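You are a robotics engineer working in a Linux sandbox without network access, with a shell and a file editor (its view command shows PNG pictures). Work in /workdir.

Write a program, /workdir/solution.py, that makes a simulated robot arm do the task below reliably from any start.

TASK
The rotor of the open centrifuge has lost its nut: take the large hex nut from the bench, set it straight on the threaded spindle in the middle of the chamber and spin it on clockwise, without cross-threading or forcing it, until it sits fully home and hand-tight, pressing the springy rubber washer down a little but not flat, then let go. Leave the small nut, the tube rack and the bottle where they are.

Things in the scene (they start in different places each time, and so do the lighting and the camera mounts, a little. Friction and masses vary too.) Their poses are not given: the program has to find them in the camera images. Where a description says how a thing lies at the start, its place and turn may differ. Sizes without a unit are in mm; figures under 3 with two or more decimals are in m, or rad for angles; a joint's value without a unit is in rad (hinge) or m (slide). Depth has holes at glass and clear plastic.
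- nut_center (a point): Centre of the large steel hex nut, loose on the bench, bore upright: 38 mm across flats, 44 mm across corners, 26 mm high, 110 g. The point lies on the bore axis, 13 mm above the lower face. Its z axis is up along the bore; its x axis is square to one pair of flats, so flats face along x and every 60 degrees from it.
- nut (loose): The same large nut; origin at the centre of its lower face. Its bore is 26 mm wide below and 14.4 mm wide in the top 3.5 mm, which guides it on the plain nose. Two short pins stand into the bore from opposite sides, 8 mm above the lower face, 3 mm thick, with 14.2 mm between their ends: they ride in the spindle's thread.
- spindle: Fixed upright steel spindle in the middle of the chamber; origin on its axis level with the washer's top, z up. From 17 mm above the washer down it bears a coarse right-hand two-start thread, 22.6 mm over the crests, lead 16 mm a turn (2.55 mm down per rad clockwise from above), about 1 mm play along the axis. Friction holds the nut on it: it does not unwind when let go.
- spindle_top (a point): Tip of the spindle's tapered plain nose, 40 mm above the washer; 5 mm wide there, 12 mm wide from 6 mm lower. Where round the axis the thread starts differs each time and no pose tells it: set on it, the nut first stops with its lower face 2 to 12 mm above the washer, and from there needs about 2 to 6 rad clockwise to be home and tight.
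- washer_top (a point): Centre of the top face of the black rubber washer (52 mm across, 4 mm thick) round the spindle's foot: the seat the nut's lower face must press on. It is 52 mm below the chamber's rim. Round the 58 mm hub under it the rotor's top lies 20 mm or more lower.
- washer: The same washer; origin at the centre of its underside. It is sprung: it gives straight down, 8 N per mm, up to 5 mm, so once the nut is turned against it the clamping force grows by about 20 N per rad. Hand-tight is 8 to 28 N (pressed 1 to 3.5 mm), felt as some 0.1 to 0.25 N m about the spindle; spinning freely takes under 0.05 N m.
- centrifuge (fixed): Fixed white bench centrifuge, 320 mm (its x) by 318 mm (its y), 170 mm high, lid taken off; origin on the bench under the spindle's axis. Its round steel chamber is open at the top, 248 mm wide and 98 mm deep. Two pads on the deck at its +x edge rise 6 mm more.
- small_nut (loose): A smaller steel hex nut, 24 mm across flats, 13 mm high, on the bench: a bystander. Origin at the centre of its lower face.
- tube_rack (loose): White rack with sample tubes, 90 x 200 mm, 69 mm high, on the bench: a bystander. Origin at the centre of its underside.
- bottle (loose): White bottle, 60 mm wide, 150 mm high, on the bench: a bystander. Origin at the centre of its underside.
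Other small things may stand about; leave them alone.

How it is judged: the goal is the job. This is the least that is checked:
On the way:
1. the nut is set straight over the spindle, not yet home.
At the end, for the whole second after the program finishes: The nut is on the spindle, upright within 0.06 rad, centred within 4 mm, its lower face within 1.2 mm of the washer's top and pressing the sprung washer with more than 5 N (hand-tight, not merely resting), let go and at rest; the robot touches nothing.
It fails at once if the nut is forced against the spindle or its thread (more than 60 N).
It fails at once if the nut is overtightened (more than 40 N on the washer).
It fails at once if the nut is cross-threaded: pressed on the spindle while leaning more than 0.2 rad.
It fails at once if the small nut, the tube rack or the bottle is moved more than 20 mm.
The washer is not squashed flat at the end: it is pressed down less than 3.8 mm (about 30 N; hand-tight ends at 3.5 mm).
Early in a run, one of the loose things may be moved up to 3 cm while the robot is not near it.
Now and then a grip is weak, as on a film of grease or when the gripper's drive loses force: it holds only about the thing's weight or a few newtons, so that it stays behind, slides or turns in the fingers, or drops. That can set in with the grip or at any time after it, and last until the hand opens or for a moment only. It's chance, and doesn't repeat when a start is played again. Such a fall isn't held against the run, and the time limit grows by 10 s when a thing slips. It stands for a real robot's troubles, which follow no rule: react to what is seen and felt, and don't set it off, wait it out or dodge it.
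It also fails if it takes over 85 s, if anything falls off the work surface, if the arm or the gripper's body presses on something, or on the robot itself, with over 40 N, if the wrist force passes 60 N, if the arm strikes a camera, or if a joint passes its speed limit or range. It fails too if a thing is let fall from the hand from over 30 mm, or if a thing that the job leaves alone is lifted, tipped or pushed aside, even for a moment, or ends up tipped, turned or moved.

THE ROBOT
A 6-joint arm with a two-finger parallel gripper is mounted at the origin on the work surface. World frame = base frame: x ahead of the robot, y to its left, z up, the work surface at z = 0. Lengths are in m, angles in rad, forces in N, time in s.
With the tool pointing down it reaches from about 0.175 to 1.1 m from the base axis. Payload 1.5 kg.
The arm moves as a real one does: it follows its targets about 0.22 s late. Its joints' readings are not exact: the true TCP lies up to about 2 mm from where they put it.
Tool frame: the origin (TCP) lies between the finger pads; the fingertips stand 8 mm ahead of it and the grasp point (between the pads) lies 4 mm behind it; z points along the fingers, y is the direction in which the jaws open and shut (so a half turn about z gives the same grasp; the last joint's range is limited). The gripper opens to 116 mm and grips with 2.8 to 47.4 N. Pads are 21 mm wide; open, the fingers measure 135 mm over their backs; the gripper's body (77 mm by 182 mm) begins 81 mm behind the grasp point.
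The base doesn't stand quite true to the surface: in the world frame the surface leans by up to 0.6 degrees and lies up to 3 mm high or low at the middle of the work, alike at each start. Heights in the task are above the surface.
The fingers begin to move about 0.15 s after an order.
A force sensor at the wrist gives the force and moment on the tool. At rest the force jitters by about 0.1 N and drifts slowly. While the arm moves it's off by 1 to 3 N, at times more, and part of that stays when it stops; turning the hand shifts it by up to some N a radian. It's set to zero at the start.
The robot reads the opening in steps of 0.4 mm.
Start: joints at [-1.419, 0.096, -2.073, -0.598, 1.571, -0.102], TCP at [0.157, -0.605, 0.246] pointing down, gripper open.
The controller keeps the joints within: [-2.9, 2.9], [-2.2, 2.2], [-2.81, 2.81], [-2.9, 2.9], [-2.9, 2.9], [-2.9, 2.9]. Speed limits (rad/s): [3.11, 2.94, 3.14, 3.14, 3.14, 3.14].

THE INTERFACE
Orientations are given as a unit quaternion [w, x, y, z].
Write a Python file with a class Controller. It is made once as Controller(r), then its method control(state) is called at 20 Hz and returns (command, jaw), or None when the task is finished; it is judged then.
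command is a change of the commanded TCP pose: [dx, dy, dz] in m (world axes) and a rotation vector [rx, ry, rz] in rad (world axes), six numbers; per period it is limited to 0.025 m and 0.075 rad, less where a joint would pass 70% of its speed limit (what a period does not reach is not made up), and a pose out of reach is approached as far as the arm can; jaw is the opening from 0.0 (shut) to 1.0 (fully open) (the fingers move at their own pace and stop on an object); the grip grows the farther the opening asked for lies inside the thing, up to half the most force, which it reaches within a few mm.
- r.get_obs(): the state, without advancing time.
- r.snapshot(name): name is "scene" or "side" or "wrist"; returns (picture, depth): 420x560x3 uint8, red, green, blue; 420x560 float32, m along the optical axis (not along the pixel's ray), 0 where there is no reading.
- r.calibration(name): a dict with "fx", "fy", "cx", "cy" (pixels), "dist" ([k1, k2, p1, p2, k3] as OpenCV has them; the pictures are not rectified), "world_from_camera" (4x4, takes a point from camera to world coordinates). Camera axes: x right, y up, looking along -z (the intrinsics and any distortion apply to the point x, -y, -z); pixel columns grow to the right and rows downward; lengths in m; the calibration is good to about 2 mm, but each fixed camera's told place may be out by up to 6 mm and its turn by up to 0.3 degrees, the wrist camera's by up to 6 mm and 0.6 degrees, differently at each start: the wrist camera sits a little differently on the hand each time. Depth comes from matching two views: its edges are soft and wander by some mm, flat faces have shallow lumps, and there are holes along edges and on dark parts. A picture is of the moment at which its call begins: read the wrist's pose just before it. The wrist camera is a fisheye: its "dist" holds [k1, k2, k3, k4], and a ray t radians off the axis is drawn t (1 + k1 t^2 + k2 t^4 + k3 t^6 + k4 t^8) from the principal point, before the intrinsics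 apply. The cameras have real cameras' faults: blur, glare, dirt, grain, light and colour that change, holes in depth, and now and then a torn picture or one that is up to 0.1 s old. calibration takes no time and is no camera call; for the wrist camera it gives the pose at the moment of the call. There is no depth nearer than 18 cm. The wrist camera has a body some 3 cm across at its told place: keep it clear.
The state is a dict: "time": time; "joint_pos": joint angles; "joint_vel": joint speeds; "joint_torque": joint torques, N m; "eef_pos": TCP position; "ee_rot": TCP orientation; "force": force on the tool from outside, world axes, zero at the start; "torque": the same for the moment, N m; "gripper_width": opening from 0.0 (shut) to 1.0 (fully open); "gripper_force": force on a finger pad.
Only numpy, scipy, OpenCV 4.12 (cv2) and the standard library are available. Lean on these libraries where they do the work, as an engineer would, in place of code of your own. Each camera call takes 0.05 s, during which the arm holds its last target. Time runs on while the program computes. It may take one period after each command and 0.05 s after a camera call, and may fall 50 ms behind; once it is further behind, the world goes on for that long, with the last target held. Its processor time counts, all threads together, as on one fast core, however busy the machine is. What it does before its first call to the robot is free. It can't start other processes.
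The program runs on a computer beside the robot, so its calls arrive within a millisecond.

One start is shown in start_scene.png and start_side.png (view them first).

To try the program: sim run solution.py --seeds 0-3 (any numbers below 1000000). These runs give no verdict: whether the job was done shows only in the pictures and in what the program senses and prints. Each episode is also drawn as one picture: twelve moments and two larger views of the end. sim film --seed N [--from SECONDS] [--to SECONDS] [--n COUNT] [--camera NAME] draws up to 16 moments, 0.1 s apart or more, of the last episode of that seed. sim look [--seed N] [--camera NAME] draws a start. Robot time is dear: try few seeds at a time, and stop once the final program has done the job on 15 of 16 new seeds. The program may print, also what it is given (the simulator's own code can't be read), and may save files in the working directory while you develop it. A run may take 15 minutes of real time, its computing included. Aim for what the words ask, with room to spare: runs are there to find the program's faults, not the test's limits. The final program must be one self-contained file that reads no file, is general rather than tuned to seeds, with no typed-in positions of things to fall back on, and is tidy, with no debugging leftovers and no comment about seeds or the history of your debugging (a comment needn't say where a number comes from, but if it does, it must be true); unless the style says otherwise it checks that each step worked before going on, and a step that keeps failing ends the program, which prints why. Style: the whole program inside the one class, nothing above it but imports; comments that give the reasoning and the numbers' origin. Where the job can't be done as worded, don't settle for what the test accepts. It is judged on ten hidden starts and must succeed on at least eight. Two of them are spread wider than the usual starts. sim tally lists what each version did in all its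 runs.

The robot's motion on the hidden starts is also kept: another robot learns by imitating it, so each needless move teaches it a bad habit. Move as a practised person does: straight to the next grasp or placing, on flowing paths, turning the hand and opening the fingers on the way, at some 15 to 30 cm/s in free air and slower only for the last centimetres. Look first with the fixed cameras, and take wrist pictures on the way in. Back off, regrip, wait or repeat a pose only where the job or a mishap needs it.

View /workdir/start_scene.png

View /workdir/start_side.png

```bash
cd /workdir; ls -la; sim --help; sim run --help; sim film --help; sim look --help; nproc; python3 -V; python3 -c "import numpy, scipy, cv2; print(numpy.__version__, scipy.__version__)"; python3 -c "import matplotlib"
```

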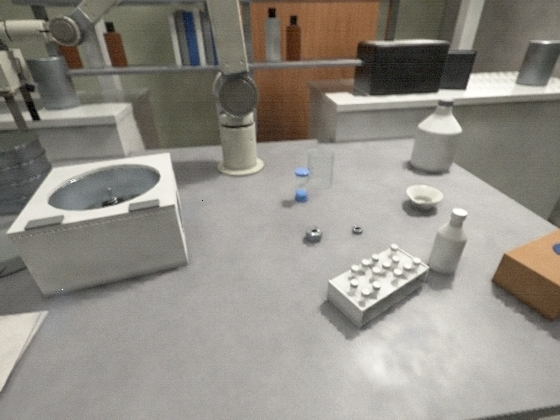

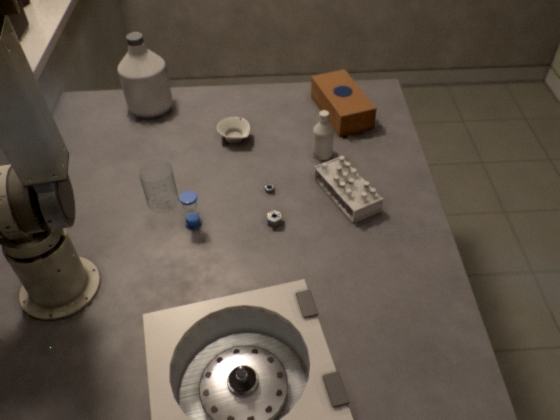

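```text
total 680
drwxr-xr-x  3 agent agent   4096 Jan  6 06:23 .
drwxr-xr-x 23 root  root    4096 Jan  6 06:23 ..
drwxr-xr-x  2 agent agent   4096 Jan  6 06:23 pics
-rw-r--r--  1 agent agent 375650 Jan  1  1970 start_scene.png
-rw-r--r--  1 agent agent 304334 Jan  1  1970 start_side.png
usage: sim [-h] {run,look,film,tally} ...

positional arguments:
  {run,look,film,tally}

options:
  -h, --help            show this help message and exit
usage: sim run [-h] [--seeds SEEDS] [--film] program

positional arguments:
  program

options:
  -h, --help     show this help message and exit
  --seeds SEEDS
  --film
usage: sim film [-h] [--seed SEED] [--from START] [--to STOP] [--n N]
                [--camera CAMERA]

options:
  -h, --help       show this help message and exit
  --seed SEED
  --from START
  --to STOP
  --n N
  --camera CAMERA
usage: sim look [-h] [--seed SEED] [--camera CAMERA]

options:
  -h, --help       show this help message and exit
  --seed SEED
  --camera CAMERA
4
Python 3.13.15
2.3.5 1.16.1
Traceback (most recent call last):
  File "<string>", line 1, in <module>
    import matplotlib
ModuleNotFoundError: No module named 'matplotlib'
```

```bash
cd /workdir; mkdir -p data; cat > grab.py <<'E'
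import numpy as np, pickle, time
class Controller:
    def __init__(s,r):
        s.r=r
    def control(s,st):
        d={'st':st}
        for n in ['scene','side','wrist']:
            d[n+'_cal']=s.r.calibration(n)
            d[n]=[s.r.snapshot(n) for _ in range(2)]
        import os
        k=len(os.listdir('data'))
        pickle.dump(d,open('data/s%d.pkl'%k,'wb'))
        if k==0:
            print(st)
            for n in ['scene','side','wrist']: print(n,d[n+'_cal'])
        return None
E
time sim run grab.py --seeds 0-5; ls data pics
```

```text
seed 0: ran (1.6 s)
  peaks (forces smoothed over 0.04 s; joint_speed as a share of its limit): {'wrist_N': 0.01, 'joint_speed': 0.0}
seed 1: ran (1.6 s)
  peaks (forces smoothed over 0.04 s; joint_speed as a share of its limit): {'wrist_N': 0.01, 'joint_speed': 0.0}
seed 2: ran (1.6 s)
  peaks (forces smoothed over 0.04 s; joint_speed as a share of its limit): {'wrist_N': 0.01, 'joint_speed': 0.0}
  printed:
    {'time': 0.0, 'joint_pos': array([-1.41945243,  0.09602185, -2.07380997, -0.59746855,  1.57077864,
           -0.10246307]), 'joint_vel': array([-0.00057245, -0.0008085 ,  0.00119681,  0.00189372,  0.00146635,
           -0.00170923]), 'joint_torque': array([-1.63048560e-01, -2.81496877e+01,  2.09125928e+01, -2.39564327e+00,
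           -4.47586127e-03, -1.46850045e-02]), 'eef_pos': array([ 0.15685159, -0.60452833,  0.2456904 ]), 'ee_rot': array([-5.33892109e-04,  7.90914034e-01, -6.11926774e-01, -5.73471582e-04]), 'force': array([0., 0., 0.]), 'torque': array([-0.00012635,  0.0011957 ,  0.00090167]), 'gripper_force': 0.0, 'gripper_width': 0.9995862782278917}
    scene {'fx': 305.08333333333337, 'fy': 305.08333333333337, 'cx': 279.7916666666667, 'cy': 209.79166666666666, 'dist': array([0., 0., 0., 0., 0.]), 'world_from_camera': array([[ 0.09782619, -0.53673434,  0.83806103,  1.16374362],
           [ 0.99515669,  0.060926  , -0.07714392,  0.01777789],
           [-0.00965391,  0.84154874,  0.54009492,  0.48600847],
           [ 0.        ,  0.        ,  0.        ,  1.        ]])}
    side {'fx': 532.7, 'fy': 532.7, 'cx': 292.79999999999995, 'cy': 218.60000000000002, 'dist': array([-0.0148,  0.    ,  0.    ,  0.    ,  0.    ]), 'world_from_camera': array([[ 0.99788211,  0.03771463, -0.05299912,  0.51062407],
           [-0.06348889,  0.74203525, -0.66734762, -0.76960752],
           [ 0.01415844,  0.66929911,  0.74285816,  1.04584095],
           [ 0.        ,  0.        ,  0.        ,  1.        ]])}
    wrist {'fx': 133.4375, 'fy': 133.17499999999998, 'cx': 280.375, 'cy': 207.44375, 'dist': array([ 0.1013, -0.0175,  0.    ,  0.    ]), 'world_from_camera': array([[-9.67941246e-01,  2.44450454e-01,  5.77383803e-02,
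             1.53540372e-01],
           [-2.51175649e-01, -9.42688117e-01, -2.19658618e-01,
            -6.75313843e-01],
           [ 7.33636221e-04, -2.27119111e-01,  9.73866711e-01,
             4.17039864e-01],
           [ 0.00000000e+00,  0.00000000e+00,  0.00000000e+00,
             1.00000000e+00]])}
seed 3: ran (1.6 s)
  peaks (forces smoothed over 0.04 s; joint_speed as a share of its limit): {'wrist_N': 0.01, 'joint_speed': 0.0}
seed 4: ran (1.6 s)
  peaks (forces smoothed over 0.04 s; joint_speed as a share of its limit): {'wrist_N': 0.01, 'joint_speed': 0.0}
seed 5: ran (1.6 s)
  peaks (forces smoothed over 0.04 s; joint_speed as a share of its limit): {'wrist_N': 0.01, 'joint_speed': 0.0}
6 run
data:
s0.pkl
s1.pkl
s2.pkl
s3.pkl
s4.pkl
s5.pkl

pics:

real	0m10.669s
user	0m0.025s
sys	0m0.004s
```

```bash
cd /workdir; cat > v.py <<'E'
import pickle,cv2,numpy as np,glob
rows=[]
for k in range(6):
    d=pickle.load(open(f'data/s{k}.pkl','rb'))
    rows.append(np.hstack([d[n][0][0][:,:,::-1] for n in ['scene','side','wrist']]))
    print(d['st']['eef_pos'],d['st']['joint_pos'].round(2),d['side_cal']['world_from_camera'][:3,3],d['scene_cal']['world_from_camera'][:3,3])
cv2.imwrite('a.png',np.vstack(rows[:3]));cv2.imwrite('b.png',np.vstack(rows[3:]))
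d=pickle.load(open(f'data/s0.pkl','rb'))
o=[]
for n,mx in [('scene',1.5),('side',1.7),('wrist',0.8)]:
    z=d[n][0][1]; c=cv2.applyColorMap(np.clip(z/mx*255,0,255).astype(np.uint8),cv2.COLORMAP_TURBO); c[z==0]=0;o.append(c)
cv2.imwrite('c.png',np.hstack(o))
E
python3 v.py; ls -R pics
```

View /workdir/a.png

View /workdir/b.png

View /workdir/c.png

```text
[ 0.15685159 -0.60452833  0.2456904 ] [-1.42  0.1  -2.07 -0.6   1.57 -0.1 ] [ 0.51062407 -0.76960752  1.04584095] [1.16374362 0.01777789 0.48600847]
[ 0.15684885 -0.60451686  0.24567782] [-1.42  0.1  -2.07 -0.6   1.57 -0.1 ] [ 0.49447294 -0.76367843  1.01035071] [1.16296263 0.00232583 0.48713445]
[ 0.15681843 -0.60454919  0.24571891] [-1.42  0.1  -2.07 -0.6   1.57 -0.1 ] [ 0.51492958 -0.78752554  1.00951225] [1.1443784  0.01148731 0.50010279]
[ 0.15683517 -0.60452995  0.24568481] [-1.42  0.1  -2.07 -0.6   1.57 -0.1 ] [ 0.51443808 -0.77333333  1.02406332] [ 1.14732638 -0.0095634   0.46153937]
[ 0.15684662 -0.60453498  0.24570786] [-1.42  0.1  -2.07 -0.6   1.57 -0.1 ] [ 0.49744153 -0.77669524  1.02940866] [ 1.15076699e+00 -5.83796893e-04  4.85887472e-01]
[ 0.15683976 -0.60452342  0.24568238] [-1.42  0.1  -2.07 -0.6   1.57 -0.1 ] [ 0.53001324 -0.80061279  1.03841201] [1.16053495 0.02741103 0.48700178]
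pics:
```

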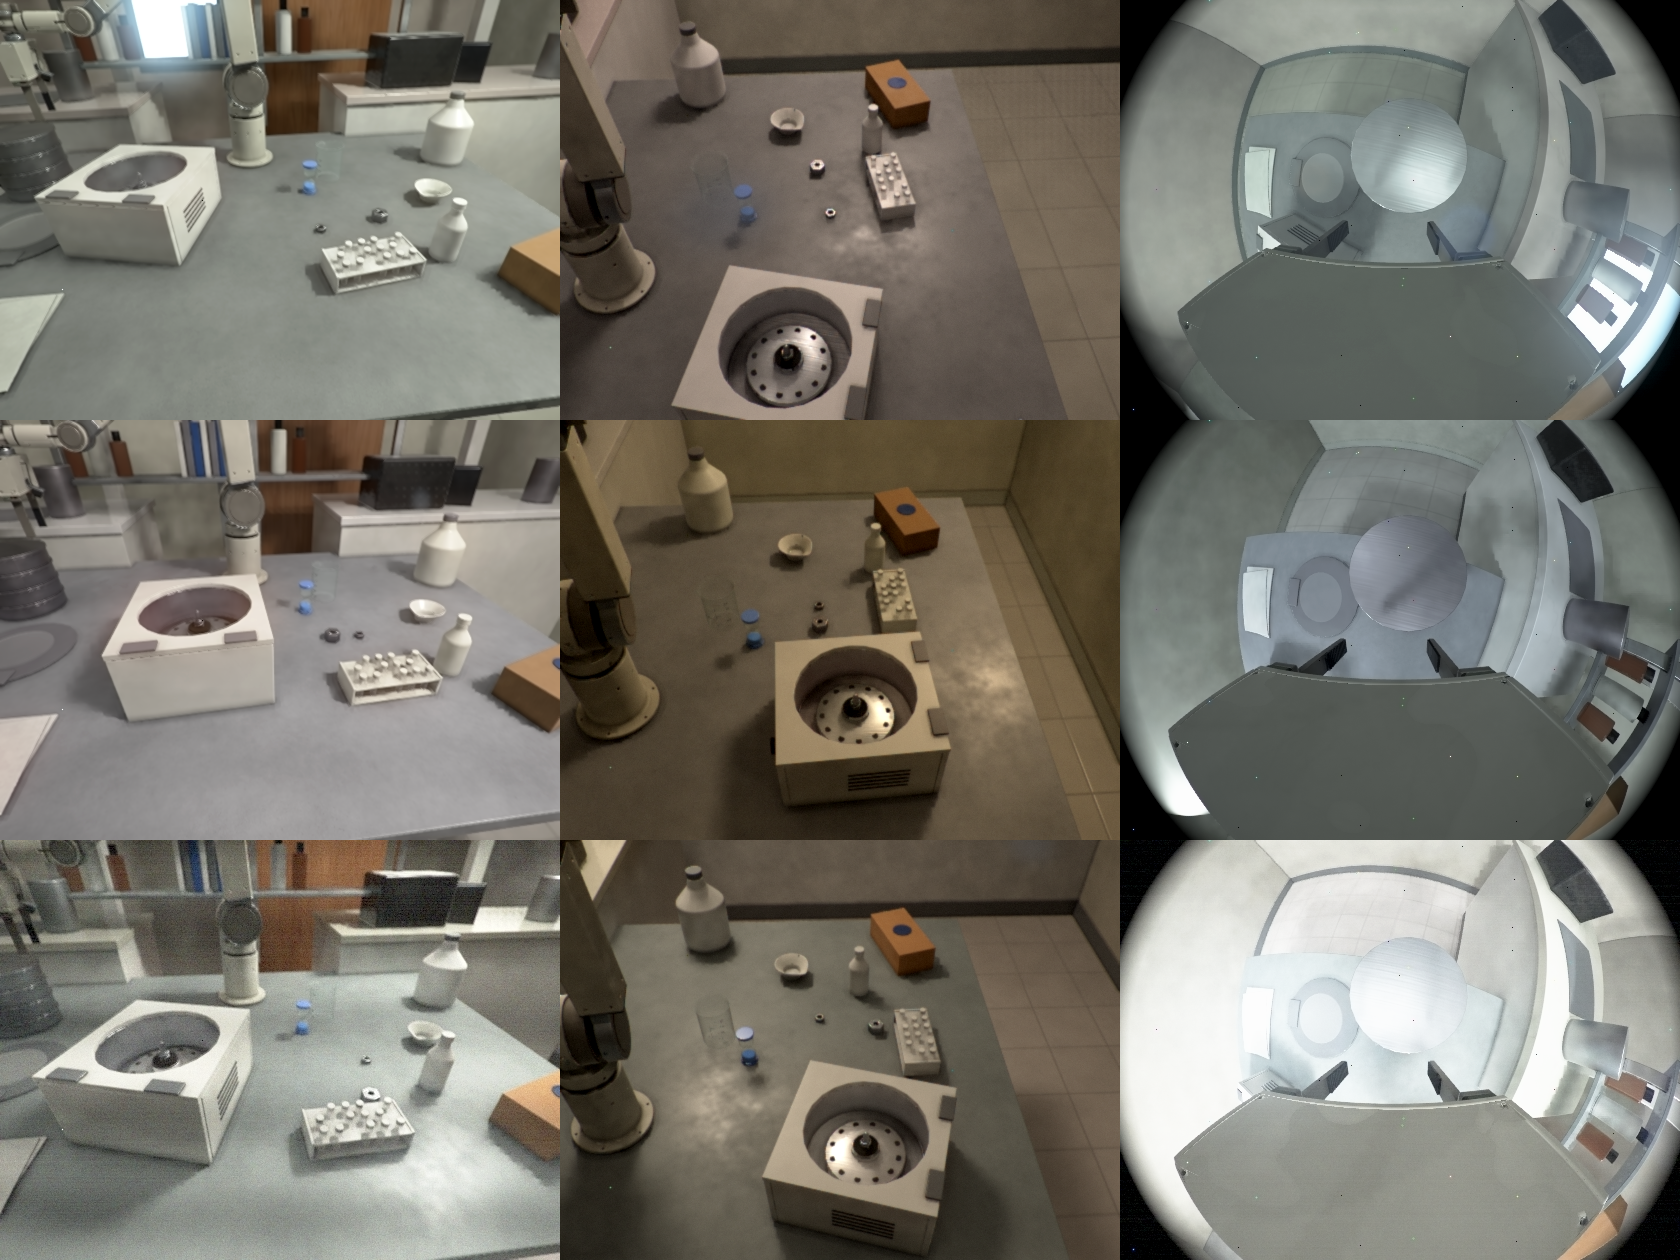

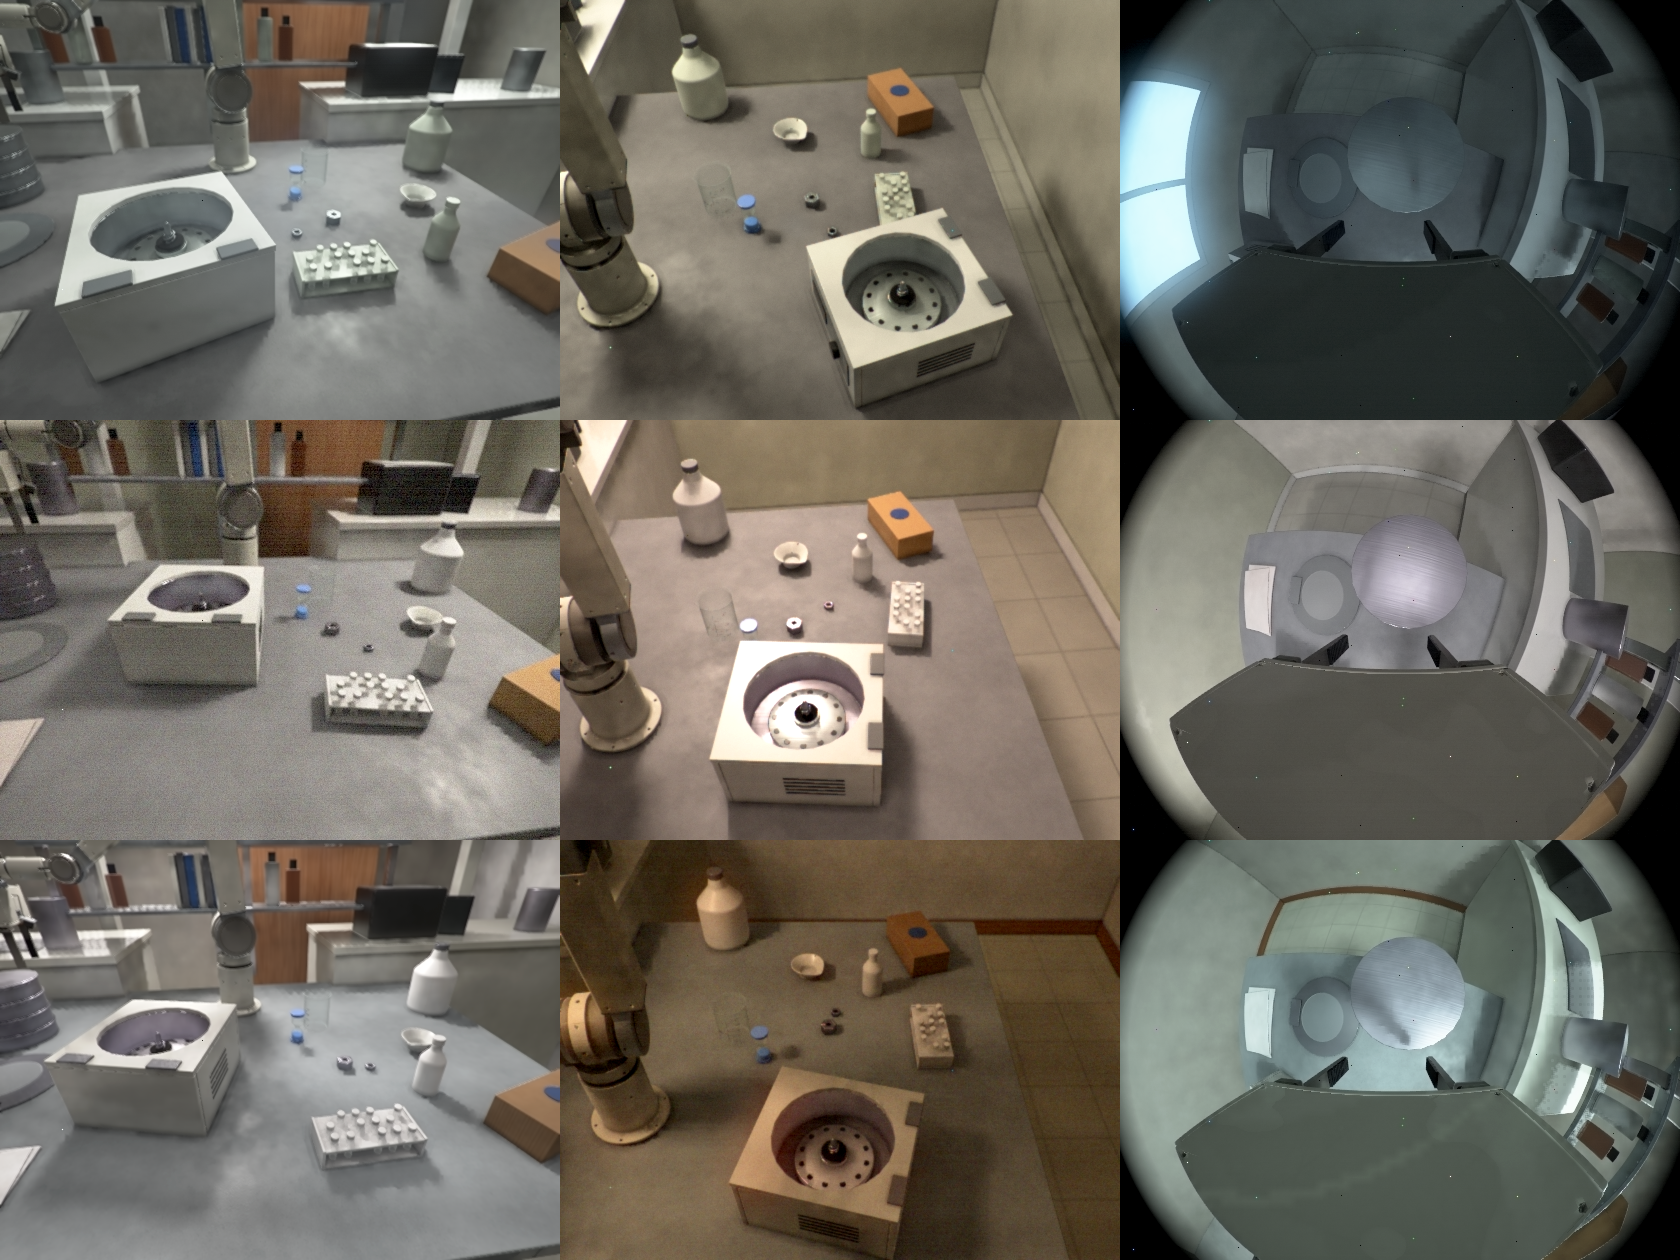

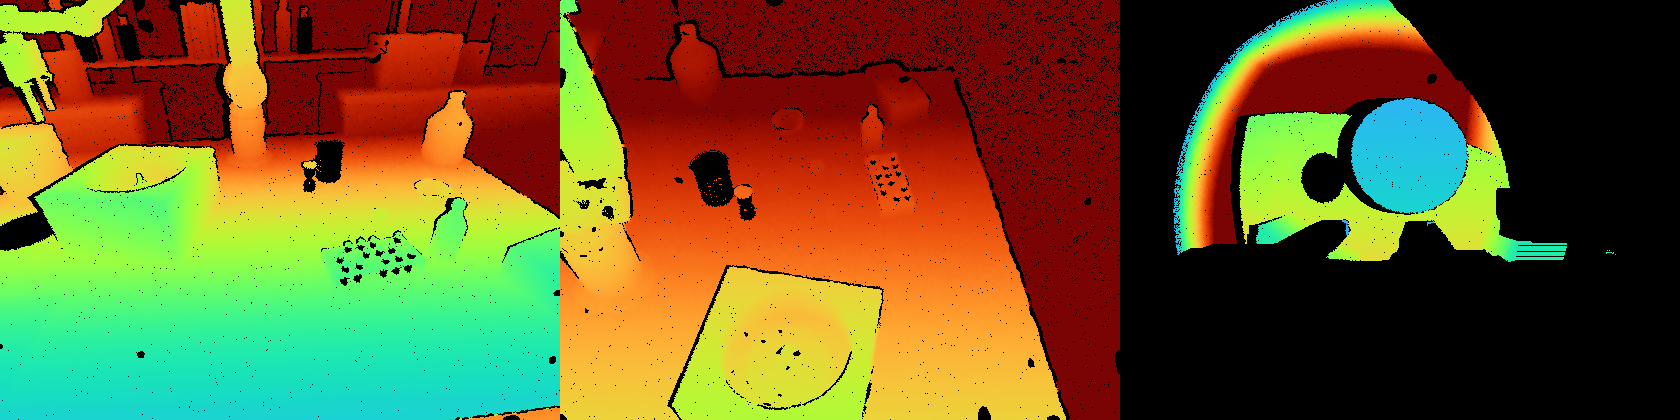

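```bash
cd /workdir; cat > lib.py <<'E'
import pickle,cv2,numpy as np
from scipy.spatial.transform import Rotation as Rot
def K(c): return np.array([[c['fx'],0,c['cx']],[0,c['fy'],c['cy']],[0,0,1]])
def rays(c):
    u,v=np.meshgrid(np.arange(560.),np.arange(420.))
    p=np.stack([u,v],-1).reshape(-1,1,2)
    q=(cv2.fisheye.undistortPoints(p,K(c),c['dist']) if len(c['dist'])==4 else cv2.undistortPoints(p,K(c),c['dist'])).reshape(420,560,2)
    return np.dstack([q[...,0],-q[...,1],-np.ones((420,560))])
def cloud(c,z):
    T=c['world_from_camera']
    P=(rays(c)*z[...,None])@T[:3,:3].T+T[:3,3]
    P[z==0]=np.nan
    return P
def pose(st):
    T=np.eye(4);T[:3,:3]=Rot.from_quat(st['ee_rot'],scalar_first=True).as_matrix();T[:3,3]=st['eef_pos'];return T
def plane(P):
    Q=P.reshape(-1,3);Q=Q[(np.abs(Q[:,2])<0.025)&(Q[:,0]>0.15)&(Q[:,0]<0.9)&(np.abs(Q[:,1])<0.5)]
    A=np.c_[Q[:,:2],np.ones(len(Q))];m=np.ones(len(Q),bool)
    for t in (0.01,0.006,0.004,0.004):
        w=np.linalg.lstsq(A[m],Q[m,2],rcond=None)[0];m=np.abs(A@w-Q[:,2])<t
    return w,np.std((A@w-Q[:,2])[m])
E
cat > v.py <<'E'
from lib import *
np.set_printoptions(precision=4,suppress=True)
rows=[]
for k in range(6):
    d=pickle.load(open(f'data/s{k}.pkl','rb'))
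    X=np.linalg.inv(pose(d['st']))@d['wrist_cal']['world_from_camera']
    print(X[:3,3],Rot.from_matrix(X[:3,:3]).as_rotvec(),d['wrist_cal']['fx'],d['wrist_cal']['cx'])
    o=[]
    for n in ['scene','side']:
        P=cloud(d[n+'_cal'],d[n][0][1]);w,s=plane(P);print('  ',n,w,s,w@[.5,0,1], np.nanmedian(P[...,2][np.abs(P[...,2]-.17)<.012]))
        h=P[...,2]-P[...,0]*w[0]-P[...,1]*w[1]-w[2]
        c=cv2.applyColorMap(np.clip(np.nan_to_num(h+.01)/.05*255,0,255).astype(np.uint8),cv2.COLORMAP_TURBO);c[np.isnan(h)]=0
        o.append(c)
    rows.append(np.hstack(o))
cv2.imwrite('a.png',np.vstack(rows[:3]))
E
python3 v.py
```

View /workdir/a.png

```text
[ 0.0674  0.021  -0.1715] [2.1005 2.1006 0.2391] 133.4375 280.375
   scene [ 0.0041  0.0149 -0.0086] 0.0013128695749350233 -0.006505658289278415 0.16437193485816992
   side [ 0.0085  0.0115 -0.0073] 0.0020199070768819796 -0.0030861307542084295 0.16343059852255426
[ 0.0674  0.0209 -0.1715] [2.1005 2.1006 0.239 ] 133.4375 280.375
   scene [ 0.0057  0.0078 -0.0084] 0.001303060905728484 -0.0055608295450282445 0.16615591080421593
   side [ 0.0051  0.005  -0.0102] 0.0019887193341764637 -0.007652421768597942 0.16264835225841273
[ 0.0674  0.0209 -0.1714] [2.1005 2.1006 0.2391] 133.4375 280.375
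   scene [-0.0002  0.0132  0.0039] 0.001293234583226118 0.0038068378525627383 0.17155812487355643
   side [-0.0016  0.0117 -0.0045] 0.0019879039916645093 -0.0053356927724264435 0.16310071812716376
[ 0.0674  0.0209 -0.1715] [2.1005 2.1005 0.2391] 133.4375 280.375
   scene [ 0.0051  0.0122 -0.0081] 0.0012503662485272295 -0.005496628656772522 0.16412339272432513
   side [ 0.002   0.0086 -0.0063] 0.0019969778134174858 -0.005304627432974291 0.16343273169309747
[ 0.0674  0.0209 -0.1714] [2.1004 2.1006 0.2391] 133.4375 280.375
   scene [ 0.0014  0.0077 -0.0019] 0.0012724638929328604 -0.0011443136915256528 0.16877644131900987
   side [0.0047 0.0117 0.    ] 0.0019878648064885172 0.0023652677418915346 0.16975203402475358
[ 0.0674  0.0209 -0.1715] [2.1005 2.1006 0.239 ] 133.4375 280.375
   scene [ 0.0015  0.0106 -0.0016] 0.0012831556859137492 -0.0008562532135123485 0.16897376912279854
   side [ 0.0023  0.0129 -0.0029] 0.0020037944816354808 -0.0017772573900045865 0.16563259783449702
```

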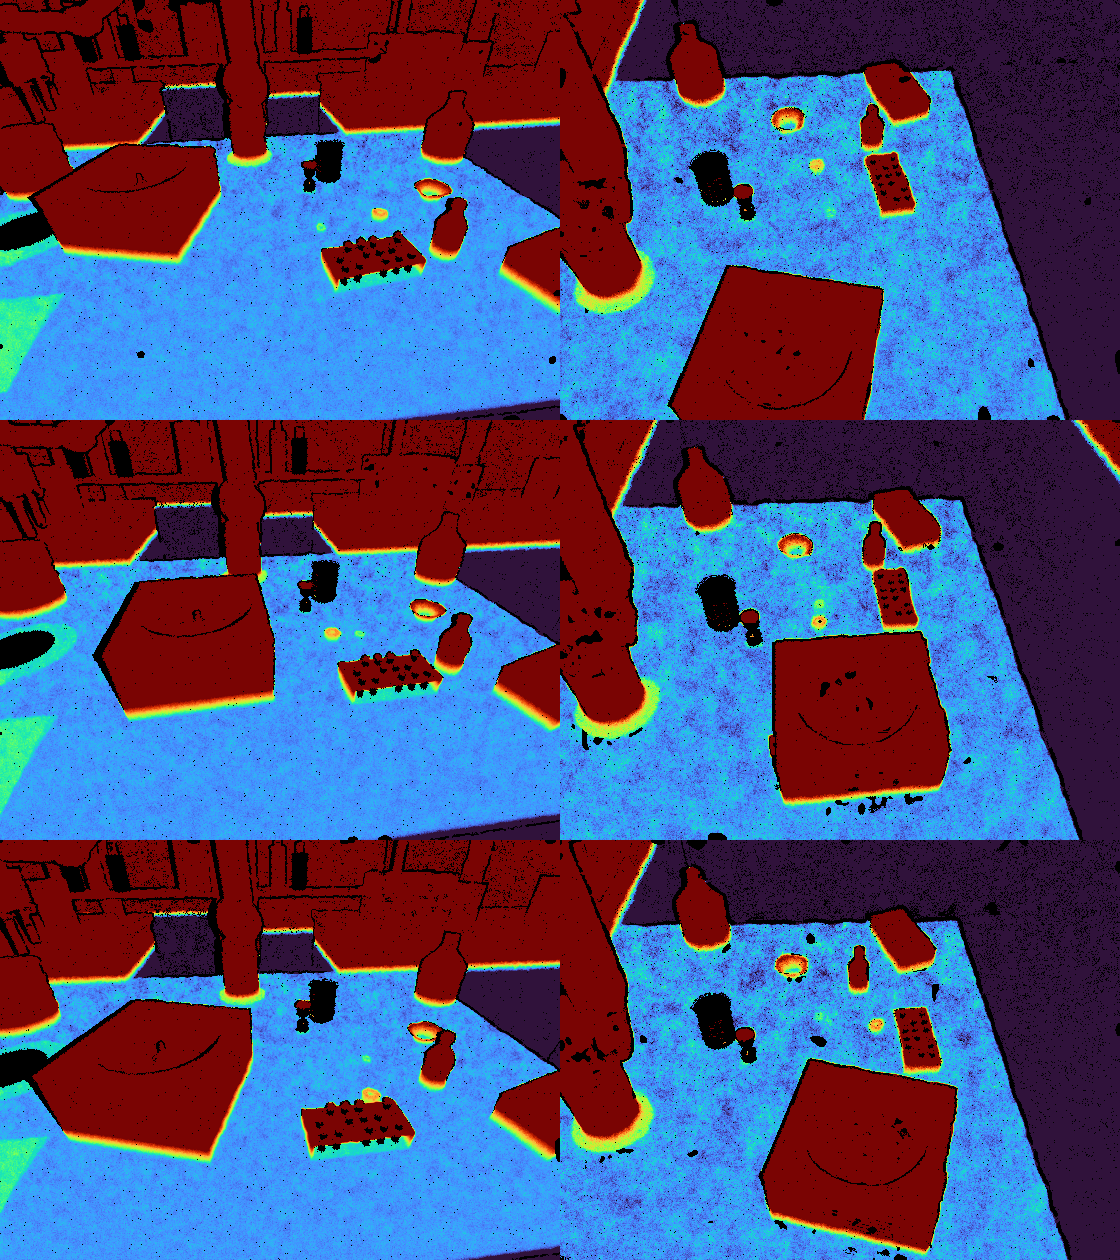

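```bash
cd /workdir; cat >> lib.py <<'E'
from scipy import ndimage as ndi
G=0.004;X0,Y0=0.0,-0.8;NX,NY=275,400
def disc(r0,r1):
    n=int(r1/G)+1;d=np.hypot(*np.mgrid[-n:n+1,-n:n+1])*G
    return ((d>=r0)&(d<=r1)).astype(np.float32)
def hmap(P):
    w,_=plane(P);Q=P[np.isfinite(P[...,2])];h=Q[:,2]-Q[:,:2]@w[:2]-w[2]
    i=((Q[:,0]-X0)/G).round().astype(int);j=((Q[:,1]-Y0)/G).round().astype(int)
    m=(i>=0)&(i<NX)&(j>=0)&(j<NY)&(h>-.02)&(h<.3)
    H=np.full((NX,NY),-1.,np.float32);np.maximum.at(H,(i[m],j[m]),h[m]);return H
def coarse(Ps):
    Hs=[hmap(P) for P in Ps]
    f=lambda m,k:cv2.filter2D(m.astype(np.float32),-1,k/k.sum(),borderType=cv2.BORDER_CONSTANT)
    H=np.maximum(*Hs)
    deck=np.abs(H-.17)<.01
    s=f(deck,disc(.126,.156))-f(deck,disc(0,.12))
    c=np.unravel_index(s.argmax(),s.shape);sc=s.max()
    top=np.abs(H-.026)<.008
    s=f(top,disc(0,.02))-f(H>.036,disc(0,.026))-2*f(H>.016,disc(.03,.04))
    n=np.unravel_index(s.argmax(),s.shape);sn=s.max()
    s2=s.copy();s2[max(n[0]-10,0):n[0]+10,n[1]-10:n[1]+10]=-1
    return np.array(c)*G+[X0,Y0],sc,np.array(n)*G+[X0,Y0],sn,s2.max(),H
E
cat > v.py <<'E'
from lib import *
o=[]
for k in range(6):
    d=pickle.load(open(f'data/s{k}.pkl','rb'))
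    *a,H=coarse([cloud(d[n+'_cal'],d[n][0][1]) for n in ['scene','side']]);print(a)
    c=cv2.applyColorMap(np.clip(np.sqrt(np.maximum(H+.005,0)/.3)*255,0,255).astype(np.uint8),cv2.COLORMAP_TURBO);c[H<-.5]=0
    o.append(cv2.resize(c,None,fx=2,fy=2,interpolation=0))
cv2.imwrite('a.png',np.vstack([np.hstack(o[i:i+2]) for i in (0,2,4)]))
E
python3 v.py
```

View /workdir/a.png

```text
[array([ 0.428, -0.276]), np.float32(0.96113294), array([0.488, 0.36 ]), np.float32(0.79276896), np.float32(0.086419754)]
[array([ 0.548, -0.112]), np.float32(0.96960753), array([0.472, 0.236]), np.float32(0.8850088), np.float32(0.086419754)]
[array([ 0.58 , -0.168]), np.float32(0.9621964), array([0.64 , 0.288]), np.float32(0.82786596), np.float32(0.14018333)]
[array([ 0.652, -0.136]), np.float32(0.9585314), array([0.464, 0.26 ]), np.float32(0.87072307), np.float32(0.091466166)]
[array([ 0.44 , -0.104]), np.float32(0.93611777), array([0.408, 0.26 ]), np.float32(0.8622575), np.float32(0.12931678)]
[array([ 0.496, -0.18 ]), np.float32(0.97284144), array([0.472, 0.296]), np.float32(0.88306874), np.float32(0.086419754)]
```

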